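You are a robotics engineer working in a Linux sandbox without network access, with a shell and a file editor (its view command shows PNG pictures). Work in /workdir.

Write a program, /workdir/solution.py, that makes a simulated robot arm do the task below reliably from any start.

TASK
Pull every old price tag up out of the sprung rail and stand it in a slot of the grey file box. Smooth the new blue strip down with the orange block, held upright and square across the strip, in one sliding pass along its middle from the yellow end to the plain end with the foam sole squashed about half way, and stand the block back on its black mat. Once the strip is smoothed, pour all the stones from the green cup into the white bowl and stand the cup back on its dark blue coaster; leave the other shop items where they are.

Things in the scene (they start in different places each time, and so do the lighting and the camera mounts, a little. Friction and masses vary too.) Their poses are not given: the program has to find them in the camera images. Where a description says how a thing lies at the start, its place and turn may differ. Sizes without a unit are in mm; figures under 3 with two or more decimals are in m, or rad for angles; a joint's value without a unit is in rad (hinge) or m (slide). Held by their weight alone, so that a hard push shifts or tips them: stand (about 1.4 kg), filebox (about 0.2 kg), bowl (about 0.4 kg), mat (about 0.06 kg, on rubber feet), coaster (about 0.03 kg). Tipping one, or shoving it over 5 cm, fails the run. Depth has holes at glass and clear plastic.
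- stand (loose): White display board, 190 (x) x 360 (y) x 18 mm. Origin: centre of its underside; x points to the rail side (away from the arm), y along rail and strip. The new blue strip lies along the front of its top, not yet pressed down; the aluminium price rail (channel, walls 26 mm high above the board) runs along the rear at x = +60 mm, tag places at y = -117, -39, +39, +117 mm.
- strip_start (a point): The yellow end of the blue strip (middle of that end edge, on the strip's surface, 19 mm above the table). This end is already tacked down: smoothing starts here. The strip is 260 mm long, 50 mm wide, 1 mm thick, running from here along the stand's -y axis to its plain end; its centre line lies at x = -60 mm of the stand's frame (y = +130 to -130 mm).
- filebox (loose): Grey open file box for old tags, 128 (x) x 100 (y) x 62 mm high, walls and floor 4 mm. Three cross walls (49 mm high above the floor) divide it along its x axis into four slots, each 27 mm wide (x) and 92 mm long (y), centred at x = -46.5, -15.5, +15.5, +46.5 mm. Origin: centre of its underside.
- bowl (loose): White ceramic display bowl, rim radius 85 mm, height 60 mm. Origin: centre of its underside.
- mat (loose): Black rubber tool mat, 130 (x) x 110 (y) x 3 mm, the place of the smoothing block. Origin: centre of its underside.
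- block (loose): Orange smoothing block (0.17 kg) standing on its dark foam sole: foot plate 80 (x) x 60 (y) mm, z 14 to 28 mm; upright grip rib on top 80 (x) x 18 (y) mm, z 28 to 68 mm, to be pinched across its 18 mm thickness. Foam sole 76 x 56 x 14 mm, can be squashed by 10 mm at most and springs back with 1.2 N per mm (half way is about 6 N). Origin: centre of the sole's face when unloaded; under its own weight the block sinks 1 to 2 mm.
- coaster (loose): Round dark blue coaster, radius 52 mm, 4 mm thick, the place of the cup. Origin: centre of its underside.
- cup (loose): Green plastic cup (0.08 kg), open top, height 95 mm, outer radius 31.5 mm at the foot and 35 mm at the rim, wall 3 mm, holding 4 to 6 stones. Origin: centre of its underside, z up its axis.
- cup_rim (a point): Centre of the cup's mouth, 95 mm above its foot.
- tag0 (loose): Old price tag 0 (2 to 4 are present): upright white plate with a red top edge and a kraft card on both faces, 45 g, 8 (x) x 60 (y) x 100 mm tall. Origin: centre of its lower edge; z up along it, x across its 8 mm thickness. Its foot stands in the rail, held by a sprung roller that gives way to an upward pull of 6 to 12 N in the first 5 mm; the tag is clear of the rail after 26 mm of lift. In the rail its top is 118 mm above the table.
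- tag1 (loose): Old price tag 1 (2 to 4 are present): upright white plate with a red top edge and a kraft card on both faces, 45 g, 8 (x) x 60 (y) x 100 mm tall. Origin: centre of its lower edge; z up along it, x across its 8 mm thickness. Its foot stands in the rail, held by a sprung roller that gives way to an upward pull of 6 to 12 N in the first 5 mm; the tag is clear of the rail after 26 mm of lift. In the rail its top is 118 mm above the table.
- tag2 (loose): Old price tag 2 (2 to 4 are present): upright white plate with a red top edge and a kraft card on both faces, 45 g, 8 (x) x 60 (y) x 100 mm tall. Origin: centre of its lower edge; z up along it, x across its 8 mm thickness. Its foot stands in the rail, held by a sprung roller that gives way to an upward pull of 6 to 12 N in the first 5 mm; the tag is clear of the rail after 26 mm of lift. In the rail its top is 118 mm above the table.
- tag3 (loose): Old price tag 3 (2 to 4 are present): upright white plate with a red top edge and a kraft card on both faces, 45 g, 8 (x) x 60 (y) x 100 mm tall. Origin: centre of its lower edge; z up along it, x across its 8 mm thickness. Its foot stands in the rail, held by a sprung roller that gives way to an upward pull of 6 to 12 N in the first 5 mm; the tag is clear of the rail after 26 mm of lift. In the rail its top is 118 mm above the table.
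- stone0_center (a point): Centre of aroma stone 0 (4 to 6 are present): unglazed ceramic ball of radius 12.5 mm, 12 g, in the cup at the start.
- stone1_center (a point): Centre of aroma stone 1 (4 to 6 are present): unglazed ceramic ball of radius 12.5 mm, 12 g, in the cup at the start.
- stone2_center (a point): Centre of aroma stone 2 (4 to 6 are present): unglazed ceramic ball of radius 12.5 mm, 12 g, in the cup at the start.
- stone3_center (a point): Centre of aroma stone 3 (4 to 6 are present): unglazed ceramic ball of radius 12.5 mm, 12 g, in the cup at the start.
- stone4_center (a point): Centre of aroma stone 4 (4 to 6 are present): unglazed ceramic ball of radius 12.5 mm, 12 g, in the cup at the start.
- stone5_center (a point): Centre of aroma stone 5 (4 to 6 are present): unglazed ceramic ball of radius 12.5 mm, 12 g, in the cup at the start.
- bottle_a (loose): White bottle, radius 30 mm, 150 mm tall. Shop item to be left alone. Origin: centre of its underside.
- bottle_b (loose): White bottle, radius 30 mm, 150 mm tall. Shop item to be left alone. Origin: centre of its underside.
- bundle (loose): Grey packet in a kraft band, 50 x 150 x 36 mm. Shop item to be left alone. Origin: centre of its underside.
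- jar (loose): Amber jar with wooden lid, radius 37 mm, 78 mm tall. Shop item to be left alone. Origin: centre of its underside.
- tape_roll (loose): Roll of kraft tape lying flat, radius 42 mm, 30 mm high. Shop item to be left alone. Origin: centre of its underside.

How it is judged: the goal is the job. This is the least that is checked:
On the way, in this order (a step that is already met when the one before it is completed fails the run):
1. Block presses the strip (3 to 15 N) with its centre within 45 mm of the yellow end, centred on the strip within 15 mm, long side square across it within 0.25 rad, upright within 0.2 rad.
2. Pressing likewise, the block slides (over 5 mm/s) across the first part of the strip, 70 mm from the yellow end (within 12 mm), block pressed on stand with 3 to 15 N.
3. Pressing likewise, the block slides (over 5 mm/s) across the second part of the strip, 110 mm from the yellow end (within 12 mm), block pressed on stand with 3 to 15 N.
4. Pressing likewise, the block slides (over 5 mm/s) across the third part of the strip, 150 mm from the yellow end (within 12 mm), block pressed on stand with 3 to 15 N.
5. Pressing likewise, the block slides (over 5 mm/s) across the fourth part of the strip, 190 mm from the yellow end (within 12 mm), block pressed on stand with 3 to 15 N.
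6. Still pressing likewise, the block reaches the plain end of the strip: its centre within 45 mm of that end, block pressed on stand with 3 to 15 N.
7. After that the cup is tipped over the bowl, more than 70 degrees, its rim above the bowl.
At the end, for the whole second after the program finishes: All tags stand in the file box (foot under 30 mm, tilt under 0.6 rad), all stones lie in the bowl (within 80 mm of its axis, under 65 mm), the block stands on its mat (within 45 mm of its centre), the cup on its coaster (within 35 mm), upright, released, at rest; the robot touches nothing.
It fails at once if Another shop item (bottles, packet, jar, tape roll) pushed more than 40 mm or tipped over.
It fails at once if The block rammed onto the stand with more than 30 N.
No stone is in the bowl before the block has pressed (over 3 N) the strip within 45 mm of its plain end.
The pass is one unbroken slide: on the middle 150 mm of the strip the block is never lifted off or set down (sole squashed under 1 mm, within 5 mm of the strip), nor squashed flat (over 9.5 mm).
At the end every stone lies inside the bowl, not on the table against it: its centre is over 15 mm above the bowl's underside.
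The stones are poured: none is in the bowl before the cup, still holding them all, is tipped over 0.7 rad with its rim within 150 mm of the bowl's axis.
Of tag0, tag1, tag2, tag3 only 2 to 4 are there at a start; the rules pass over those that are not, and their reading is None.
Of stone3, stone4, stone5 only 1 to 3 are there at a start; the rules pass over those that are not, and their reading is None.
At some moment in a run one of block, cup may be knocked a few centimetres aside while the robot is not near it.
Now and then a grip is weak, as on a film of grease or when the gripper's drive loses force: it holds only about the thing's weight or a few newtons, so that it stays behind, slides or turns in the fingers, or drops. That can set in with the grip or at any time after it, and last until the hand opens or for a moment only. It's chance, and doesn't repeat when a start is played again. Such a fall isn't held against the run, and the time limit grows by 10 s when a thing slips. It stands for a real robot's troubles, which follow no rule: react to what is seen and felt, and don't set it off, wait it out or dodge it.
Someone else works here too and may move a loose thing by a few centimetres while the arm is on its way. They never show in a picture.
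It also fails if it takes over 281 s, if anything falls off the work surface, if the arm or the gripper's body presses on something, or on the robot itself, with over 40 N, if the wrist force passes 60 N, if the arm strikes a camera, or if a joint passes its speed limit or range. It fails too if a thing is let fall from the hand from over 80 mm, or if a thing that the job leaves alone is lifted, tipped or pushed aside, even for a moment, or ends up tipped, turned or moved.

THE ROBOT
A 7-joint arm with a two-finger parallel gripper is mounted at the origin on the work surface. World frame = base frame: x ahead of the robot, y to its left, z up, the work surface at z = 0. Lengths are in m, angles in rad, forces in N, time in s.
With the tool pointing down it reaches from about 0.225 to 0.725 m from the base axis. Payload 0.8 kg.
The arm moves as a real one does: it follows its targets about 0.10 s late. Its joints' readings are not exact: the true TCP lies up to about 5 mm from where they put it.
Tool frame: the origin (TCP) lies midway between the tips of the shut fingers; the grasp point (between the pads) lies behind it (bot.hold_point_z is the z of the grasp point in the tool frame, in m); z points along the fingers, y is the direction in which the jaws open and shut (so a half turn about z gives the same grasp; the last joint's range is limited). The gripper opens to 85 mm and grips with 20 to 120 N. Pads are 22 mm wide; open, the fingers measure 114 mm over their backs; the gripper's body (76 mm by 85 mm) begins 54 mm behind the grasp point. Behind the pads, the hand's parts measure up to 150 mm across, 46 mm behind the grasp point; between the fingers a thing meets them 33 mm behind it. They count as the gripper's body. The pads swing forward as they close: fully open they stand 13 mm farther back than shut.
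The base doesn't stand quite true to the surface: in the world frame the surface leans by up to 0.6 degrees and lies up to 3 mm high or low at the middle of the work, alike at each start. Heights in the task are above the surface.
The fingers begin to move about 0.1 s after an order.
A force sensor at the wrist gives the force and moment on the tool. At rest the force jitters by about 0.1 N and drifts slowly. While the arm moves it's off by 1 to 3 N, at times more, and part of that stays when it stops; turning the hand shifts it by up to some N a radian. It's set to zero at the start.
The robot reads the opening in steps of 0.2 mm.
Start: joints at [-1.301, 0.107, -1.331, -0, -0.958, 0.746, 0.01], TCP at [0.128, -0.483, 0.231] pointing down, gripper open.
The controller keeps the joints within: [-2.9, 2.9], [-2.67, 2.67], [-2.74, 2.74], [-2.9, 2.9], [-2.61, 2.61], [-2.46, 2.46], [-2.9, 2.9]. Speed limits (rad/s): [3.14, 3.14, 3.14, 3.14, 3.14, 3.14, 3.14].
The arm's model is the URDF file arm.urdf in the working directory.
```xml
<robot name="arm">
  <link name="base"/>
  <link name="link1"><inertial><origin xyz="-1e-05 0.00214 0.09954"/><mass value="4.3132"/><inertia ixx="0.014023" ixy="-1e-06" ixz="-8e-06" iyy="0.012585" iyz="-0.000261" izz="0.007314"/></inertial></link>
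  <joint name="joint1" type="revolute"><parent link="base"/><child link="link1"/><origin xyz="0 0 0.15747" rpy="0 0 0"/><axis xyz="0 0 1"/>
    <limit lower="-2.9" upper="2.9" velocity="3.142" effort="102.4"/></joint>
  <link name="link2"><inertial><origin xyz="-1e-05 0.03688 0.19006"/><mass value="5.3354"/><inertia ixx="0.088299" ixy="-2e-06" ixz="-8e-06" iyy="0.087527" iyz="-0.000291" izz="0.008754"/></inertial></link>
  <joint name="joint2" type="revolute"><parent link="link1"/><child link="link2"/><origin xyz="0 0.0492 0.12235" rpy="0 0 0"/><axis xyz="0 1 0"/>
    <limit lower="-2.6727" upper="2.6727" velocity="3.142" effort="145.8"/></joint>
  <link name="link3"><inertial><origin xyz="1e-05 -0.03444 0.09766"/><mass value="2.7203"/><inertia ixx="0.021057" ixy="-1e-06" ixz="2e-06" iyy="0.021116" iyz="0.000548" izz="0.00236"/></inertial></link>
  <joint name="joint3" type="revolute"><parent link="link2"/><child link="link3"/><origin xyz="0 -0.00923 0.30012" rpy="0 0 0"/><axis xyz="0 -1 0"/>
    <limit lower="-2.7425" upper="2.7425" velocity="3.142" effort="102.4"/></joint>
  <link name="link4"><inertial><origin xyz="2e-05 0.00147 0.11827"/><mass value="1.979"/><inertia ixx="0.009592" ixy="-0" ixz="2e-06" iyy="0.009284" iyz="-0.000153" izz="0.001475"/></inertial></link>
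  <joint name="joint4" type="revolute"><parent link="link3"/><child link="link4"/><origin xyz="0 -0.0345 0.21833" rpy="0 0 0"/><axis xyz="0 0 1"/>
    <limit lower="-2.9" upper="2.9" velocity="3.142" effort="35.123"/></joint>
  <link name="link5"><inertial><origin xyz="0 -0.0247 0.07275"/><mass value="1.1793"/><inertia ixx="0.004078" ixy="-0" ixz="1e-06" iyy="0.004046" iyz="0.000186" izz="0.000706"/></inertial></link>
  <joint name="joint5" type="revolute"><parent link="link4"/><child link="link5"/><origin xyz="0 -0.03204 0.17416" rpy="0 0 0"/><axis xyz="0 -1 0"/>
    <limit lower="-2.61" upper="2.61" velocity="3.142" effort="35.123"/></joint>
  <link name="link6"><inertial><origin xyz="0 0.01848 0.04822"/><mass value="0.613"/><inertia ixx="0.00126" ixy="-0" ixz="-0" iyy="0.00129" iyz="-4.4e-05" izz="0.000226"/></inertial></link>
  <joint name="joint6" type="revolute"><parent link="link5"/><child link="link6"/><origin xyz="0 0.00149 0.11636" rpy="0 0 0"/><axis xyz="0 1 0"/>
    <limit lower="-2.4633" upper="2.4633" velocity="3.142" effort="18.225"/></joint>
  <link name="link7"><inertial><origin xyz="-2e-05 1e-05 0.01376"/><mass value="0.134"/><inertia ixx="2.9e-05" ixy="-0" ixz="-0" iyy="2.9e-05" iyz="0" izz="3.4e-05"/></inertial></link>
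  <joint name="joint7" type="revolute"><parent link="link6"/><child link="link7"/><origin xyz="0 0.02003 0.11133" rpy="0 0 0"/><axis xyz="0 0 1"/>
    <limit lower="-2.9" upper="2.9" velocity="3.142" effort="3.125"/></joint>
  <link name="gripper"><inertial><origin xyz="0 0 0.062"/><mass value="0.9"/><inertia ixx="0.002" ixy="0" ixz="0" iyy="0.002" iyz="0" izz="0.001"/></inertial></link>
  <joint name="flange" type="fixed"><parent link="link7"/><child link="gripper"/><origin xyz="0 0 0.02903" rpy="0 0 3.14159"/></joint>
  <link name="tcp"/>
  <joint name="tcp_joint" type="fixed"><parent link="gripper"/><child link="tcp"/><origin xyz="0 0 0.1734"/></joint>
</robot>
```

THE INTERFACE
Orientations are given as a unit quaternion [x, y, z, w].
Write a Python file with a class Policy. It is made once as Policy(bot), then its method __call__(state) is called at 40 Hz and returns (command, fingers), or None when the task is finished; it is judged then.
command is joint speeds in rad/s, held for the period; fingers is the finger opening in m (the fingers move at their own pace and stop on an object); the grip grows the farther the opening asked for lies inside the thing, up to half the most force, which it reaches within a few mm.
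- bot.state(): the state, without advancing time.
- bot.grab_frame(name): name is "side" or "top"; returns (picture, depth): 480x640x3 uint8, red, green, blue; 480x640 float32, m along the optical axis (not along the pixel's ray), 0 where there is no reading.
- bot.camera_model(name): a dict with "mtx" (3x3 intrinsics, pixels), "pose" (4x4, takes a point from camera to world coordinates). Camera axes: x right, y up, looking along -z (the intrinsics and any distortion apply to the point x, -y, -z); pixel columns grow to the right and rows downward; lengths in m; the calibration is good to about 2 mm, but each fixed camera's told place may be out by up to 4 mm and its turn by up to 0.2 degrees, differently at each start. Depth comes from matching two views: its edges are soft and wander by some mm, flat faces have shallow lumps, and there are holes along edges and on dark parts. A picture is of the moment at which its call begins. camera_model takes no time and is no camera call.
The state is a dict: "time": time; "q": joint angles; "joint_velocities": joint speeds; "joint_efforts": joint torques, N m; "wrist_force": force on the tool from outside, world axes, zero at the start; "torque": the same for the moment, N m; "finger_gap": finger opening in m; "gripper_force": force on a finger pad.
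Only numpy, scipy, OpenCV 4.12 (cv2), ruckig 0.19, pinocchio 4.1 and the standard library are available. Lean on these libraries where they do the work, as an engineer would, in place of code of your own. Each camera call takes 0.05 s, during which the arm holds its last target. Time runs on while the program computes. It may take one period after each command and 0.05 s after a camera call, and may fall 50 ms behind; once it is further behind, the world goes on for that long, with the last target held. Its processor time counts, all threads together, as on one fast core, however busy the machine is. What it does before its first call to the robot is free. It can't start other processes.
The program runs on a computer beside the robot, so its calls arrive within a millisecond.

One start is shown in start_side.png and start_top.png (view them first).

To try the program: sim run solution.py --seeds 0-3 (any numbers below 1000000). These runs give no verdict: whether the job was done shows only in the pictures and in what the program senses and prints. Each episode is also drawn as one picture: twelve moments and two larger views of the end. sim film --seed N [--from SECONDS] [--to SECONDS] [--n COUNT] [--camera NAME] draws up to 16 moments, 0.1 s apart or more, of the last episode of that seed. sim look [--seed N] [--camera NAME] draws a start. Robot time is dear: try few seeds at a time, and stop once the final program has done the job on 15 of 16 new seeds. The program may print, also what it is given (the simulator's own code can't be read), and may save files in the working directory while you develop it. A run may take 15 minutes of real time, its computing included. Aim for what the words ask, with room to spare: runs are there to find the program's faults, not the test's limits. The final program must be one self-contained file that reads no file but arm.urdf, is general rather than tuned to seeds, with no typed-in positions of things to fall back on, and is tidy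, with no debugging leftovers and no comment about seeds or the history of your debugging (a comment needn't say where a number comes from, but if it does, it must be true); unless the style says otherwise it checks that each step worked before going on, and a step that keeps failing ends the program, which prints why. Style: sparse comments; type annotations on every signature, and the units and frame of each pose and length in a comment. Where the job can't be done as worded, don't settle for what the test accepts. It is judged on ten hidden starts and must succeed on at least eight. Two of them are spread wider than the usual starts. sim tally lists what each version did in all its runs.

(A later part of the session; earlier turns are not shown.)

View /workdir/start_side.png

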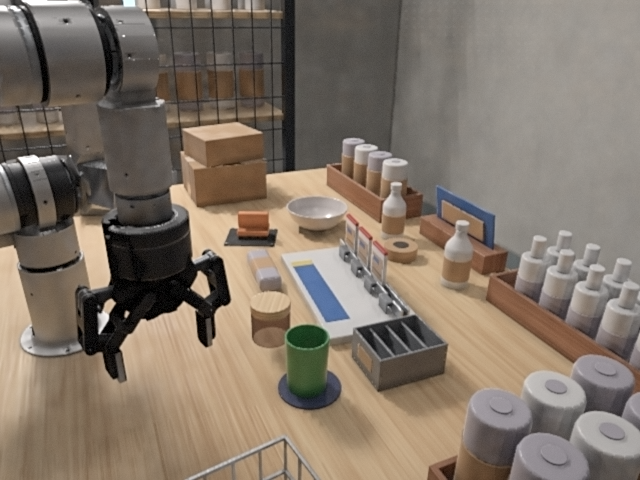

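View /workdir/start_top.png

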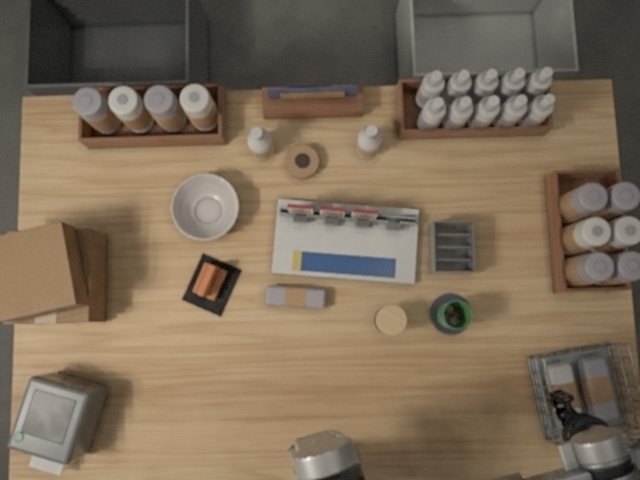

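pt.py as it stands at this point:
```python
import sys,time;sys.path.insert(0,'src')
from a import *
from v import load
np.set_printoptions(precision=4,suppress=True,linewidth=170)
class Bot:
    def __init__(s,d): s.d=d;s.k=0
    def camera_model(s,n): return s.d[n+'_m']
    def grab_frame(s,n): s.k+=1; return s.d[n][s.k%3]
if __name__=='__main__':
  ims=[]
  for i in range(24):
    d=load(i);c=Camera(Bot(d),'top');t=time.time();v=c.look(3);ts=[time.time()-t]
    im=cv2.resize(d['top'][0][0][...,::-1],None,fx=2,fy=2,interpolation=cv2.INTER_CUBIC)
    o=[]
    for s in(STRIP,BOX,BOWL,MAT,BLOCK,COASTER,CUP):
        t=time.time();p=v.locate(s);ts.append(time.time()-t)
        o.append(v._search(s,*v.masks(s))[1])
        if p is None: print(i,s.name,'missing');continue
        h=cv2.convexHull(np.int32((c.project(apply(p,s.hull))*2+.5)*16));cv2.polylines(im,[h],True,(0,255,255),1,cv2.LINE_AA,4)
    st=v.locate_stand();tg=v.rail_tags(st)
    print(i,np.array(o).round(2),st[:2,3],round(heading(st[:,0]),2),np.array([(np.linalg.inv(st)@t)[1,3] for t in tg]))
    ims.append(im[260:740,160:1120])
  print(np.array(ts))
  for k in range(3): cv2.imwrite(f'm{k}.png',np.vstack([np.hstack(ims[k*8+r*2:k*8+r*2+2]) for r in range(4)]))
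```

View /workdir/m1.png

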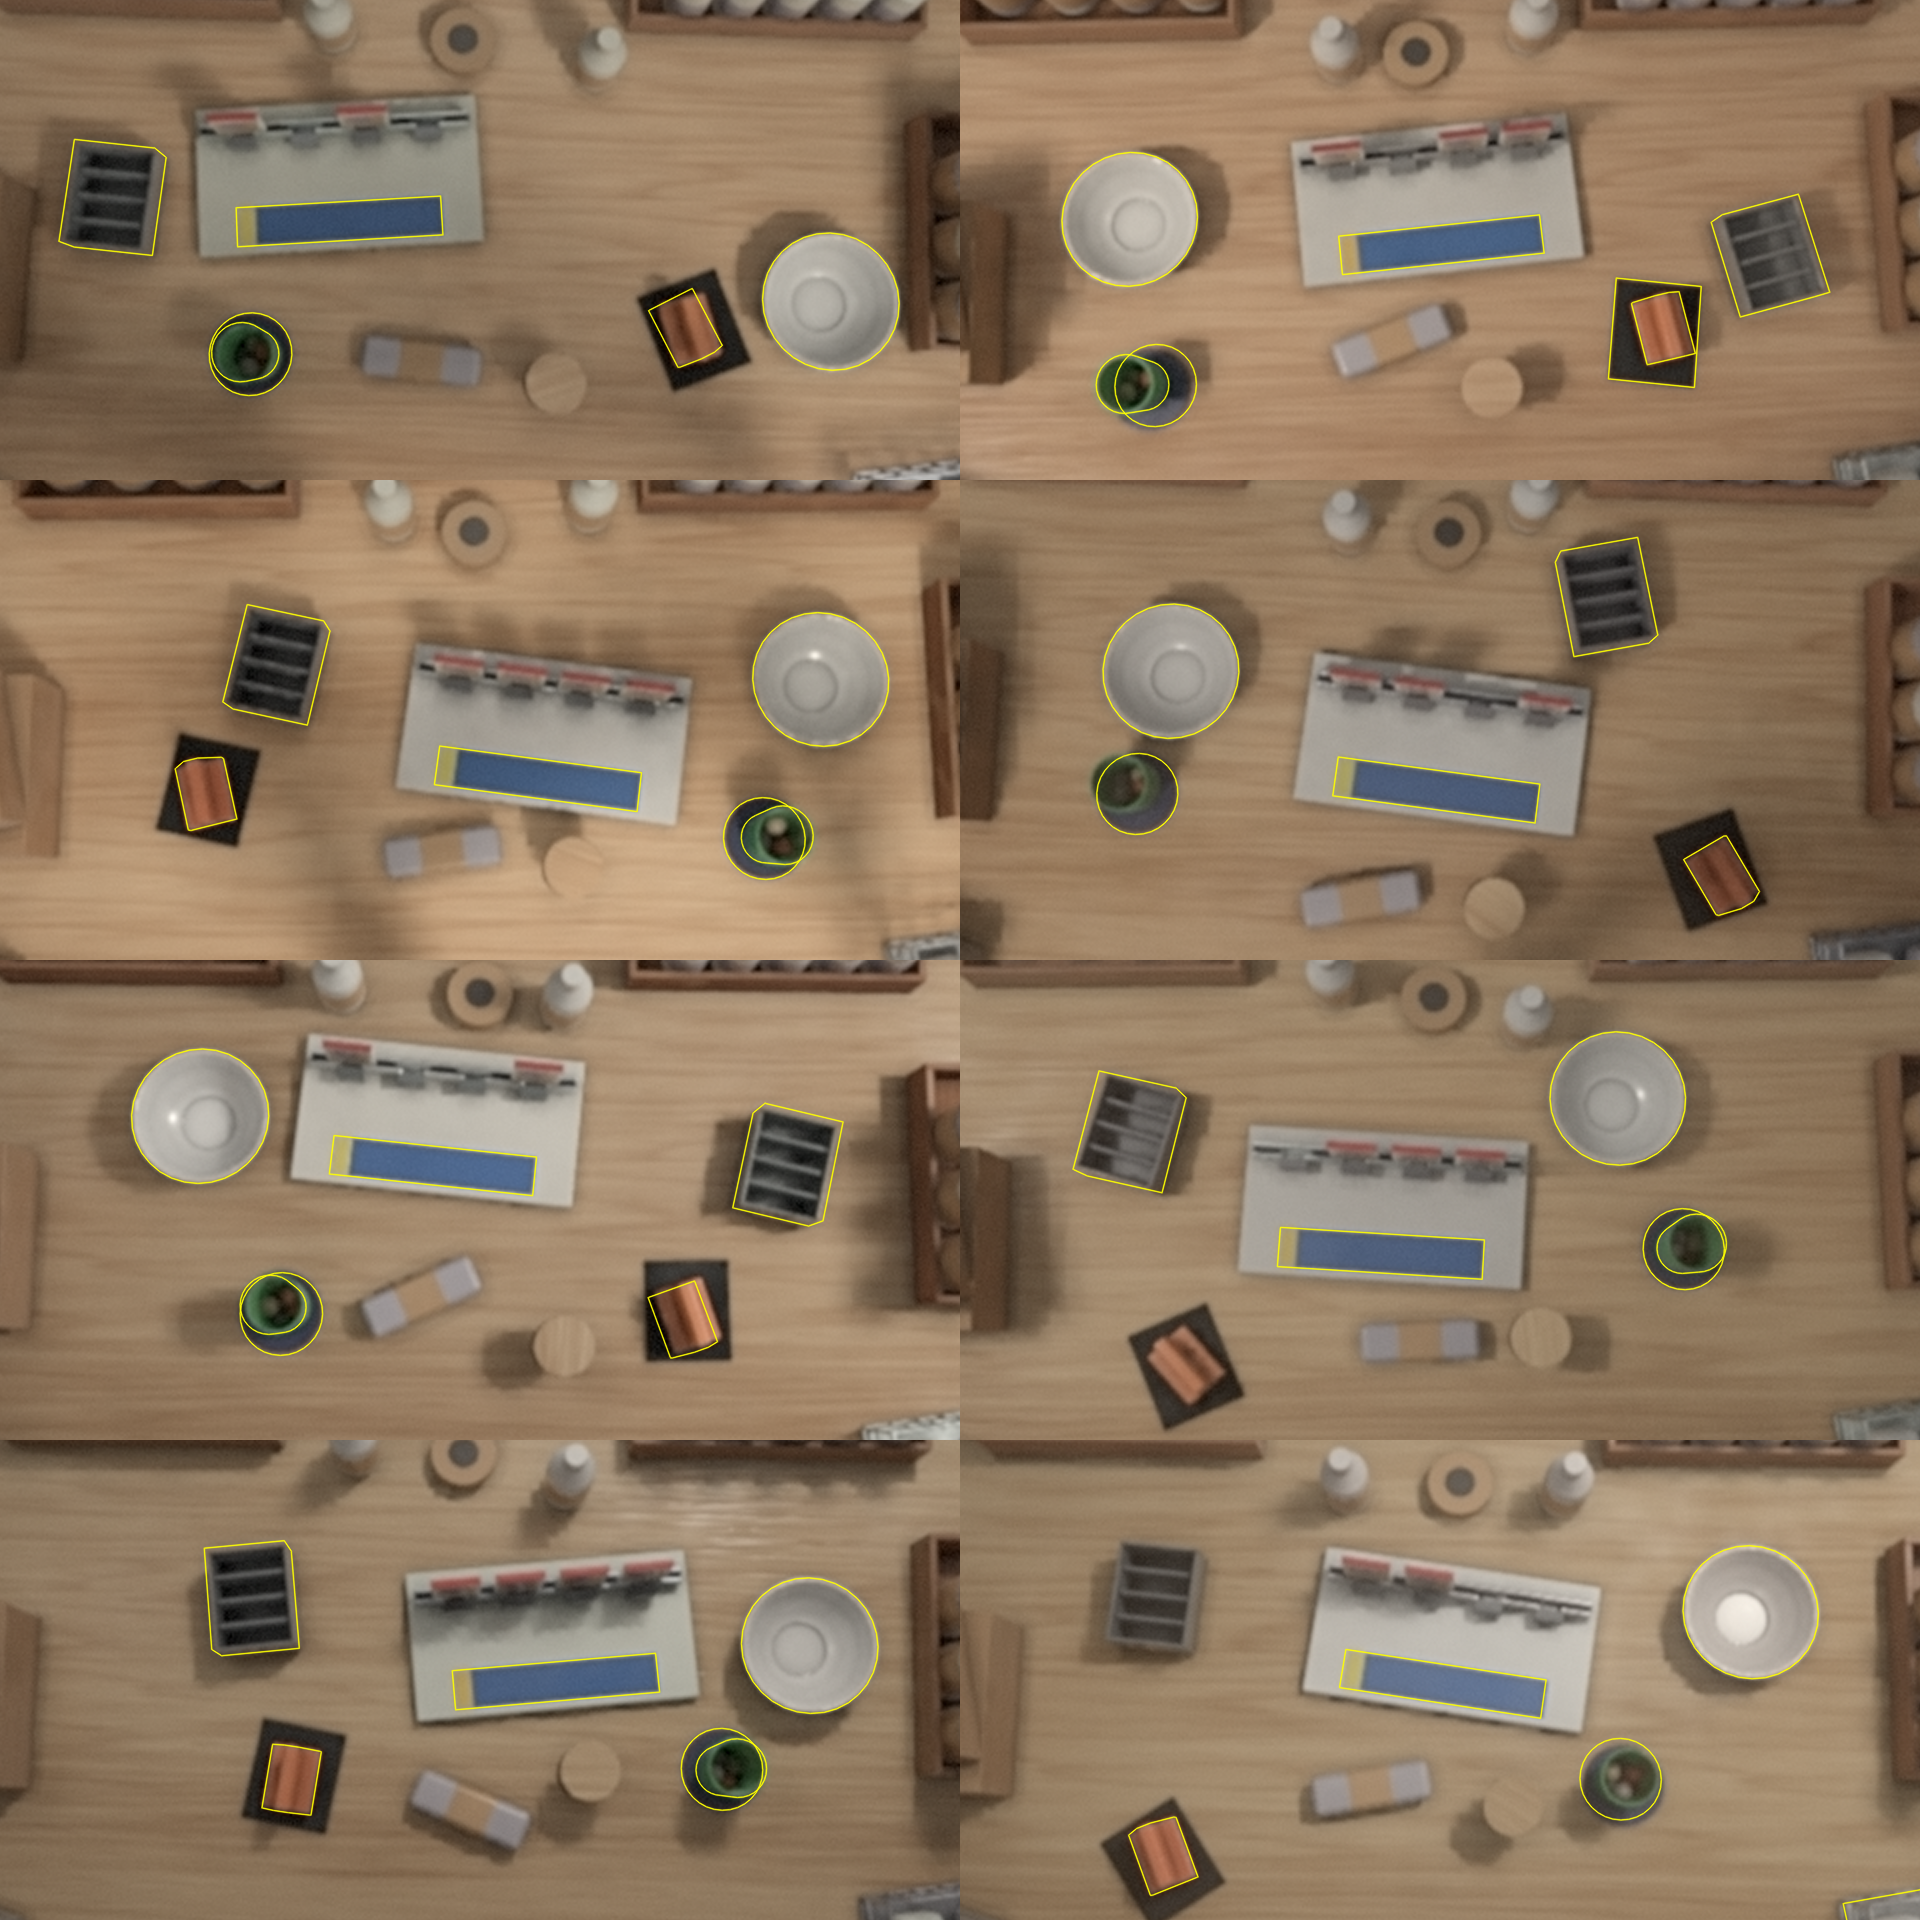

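```bash
cd /workdir; cat > v3.py <<'E'
from pt import *
rows=[]
for i in range(24):
    d=load(i);c=Camera(Bot(d),'top');v=c.look(3)
    ws=(v.points[...,0]>.15)&(np.hypot(v.points[...,0],v.points[...,1])<.75)
    m=v.between(.013,.023)&ws
    w=np.array([np.median(v.red[m]),np.median(v.blue[m])]);s=w[1]-w[0]
    R=(v.red-w[0])/s;B=(v.blue-w[1])/s;L=v.light/np.median(v.light[v.between(-.005,.005)&ws])
    o=[*(w+c.wood),s,*(-w/s)]
    c2=Camera(Bot(d),'side');v2=c2.look(3);m=v2.between(.013,.023)&(v2.points[...,0]>.15)&(np.hypot(v2.points[...,0],v2.points[...,1])<.75)
    w2=np.array([np.median(v2.red[m]),np.median(v2.blue[m])])
    print(i,np.array(o).round(2),(w2+c2.wood).round(2),round(w2[1]-w2[0],2))
    if i in(5,6,11,13,15,19,20,22):
        im=d['top'][0][0];sl=np.s_[170:370,90:540]
        f=lambda x,l,h:cv2.applyColorMap(np.clip((x[sl]-l)/(h-l)*255,0,255).astype('u1'),cv2.COLORMAP_TURBO)
        rows.append(np.hstack([im[sl][...,::-1],f(R,-1.5,1.5),f(B,-1.5,1.5),f(L,0,1.5)]))
bar=cv2.applyColorMap(np.tile(np.linspace(0,255,1800).astype('u1'),(20,1)),cv2.COLORMAP_TURBO);bar[:,::300]=0
cv2.imwrite('m.png',np.vstack(rows+[bar]))
E
python3 v3.py
```

View /workdir/m.png

```text
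0 [ 0.02 -0.05  0.33  0.51 -0.49] [ 0.03 -0.02] 0.33
1 [ 0.03 -0.05  0.37  0.43 -0.57] [ 0.04 -0.02] 0.33
2 [ 0.02 -0.05  0.35  0.42 -0.58] [ 0.03 -0.  ] 0.35
3 [ 0.02 -0.06  0.32  0.44 -0.56] [ 0.02 -0.02] 0.28
4 [ 0.03 -0.08  0.32  0.48 -0.52] [ 0.04 -0.03] 0.31
5 [ 0.05 -0.07  0.3   0.45 -0.55] [ 0.06 -0.03] 0.33
6 [ 0.01 -0.05  0.3   0.42 -0.58] [ 0.03 -0.02] 0.28
7 [ 0.02 -0.06  0.35  0.49 -0.51] [ 0.01 -0.04] 0.32
8 [ 0.02 -0.09  0.32  0.54 -0.46] [ 0.03 -0.05] 0.32
9 [ 0.04 -0.07  0.35  0.5  -0.5 ] [ 0.04 -0.02] 0.33
10 [ 0.03 -0.06  0.36  0.46 -0.54] [ 0.04 -0.02] 0.35
11 [ 0.03 -0.05  0.36  0.45 -0.55] [ 0.03 -0.02] 0.35
12 [ 0.03 -0.06  0.33  0.47 -0.53] [ 0.03 -0.03] 0.33
13 [ 0.03 -0.05  0.34  0.43 -0.57] [ 0.03 -0.01] 0.32
14 [ 0.01 -0.07  0.33  0.49 -0.51] [ 0.01 -0.05] 0.34
15 [ 0.02 -0.05  0.32  0.42 -0.58] [ 0.02 -0.02] 0.33
16 [ 0.02 -0.04  0.36  0.41 -0.59] [ 0.03 -0.02] 0.37
17 [ 0.02 -0.04  0.32  0.44 -0.56] [0.03 0.  ] 0.34
18 [ 0.02 -0.05  0.34  0.38 -0.62] [ 0.03 -0.02] 0.34
19 [ 0.04 -0.04  0.34  0.43 -0.57] [ 0.05 -0.02] 0.36
20 [ 0.02 -0.04  0.36  0.45 -0.55] [ 0.02 -0.03] 0.35
21 [ 0.03 -0.07  0.33  0.5  -0.5 ] [ 0.02 -0.04] 0.31
22 [ 0.04 -0.05  0.34  0.35 -0.65] [ 0.05 -0.01] 0.33
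23 [ 0.   -0.05  0.33  0.48 -0.52] [ 0.01 -0.03] 0.29
```

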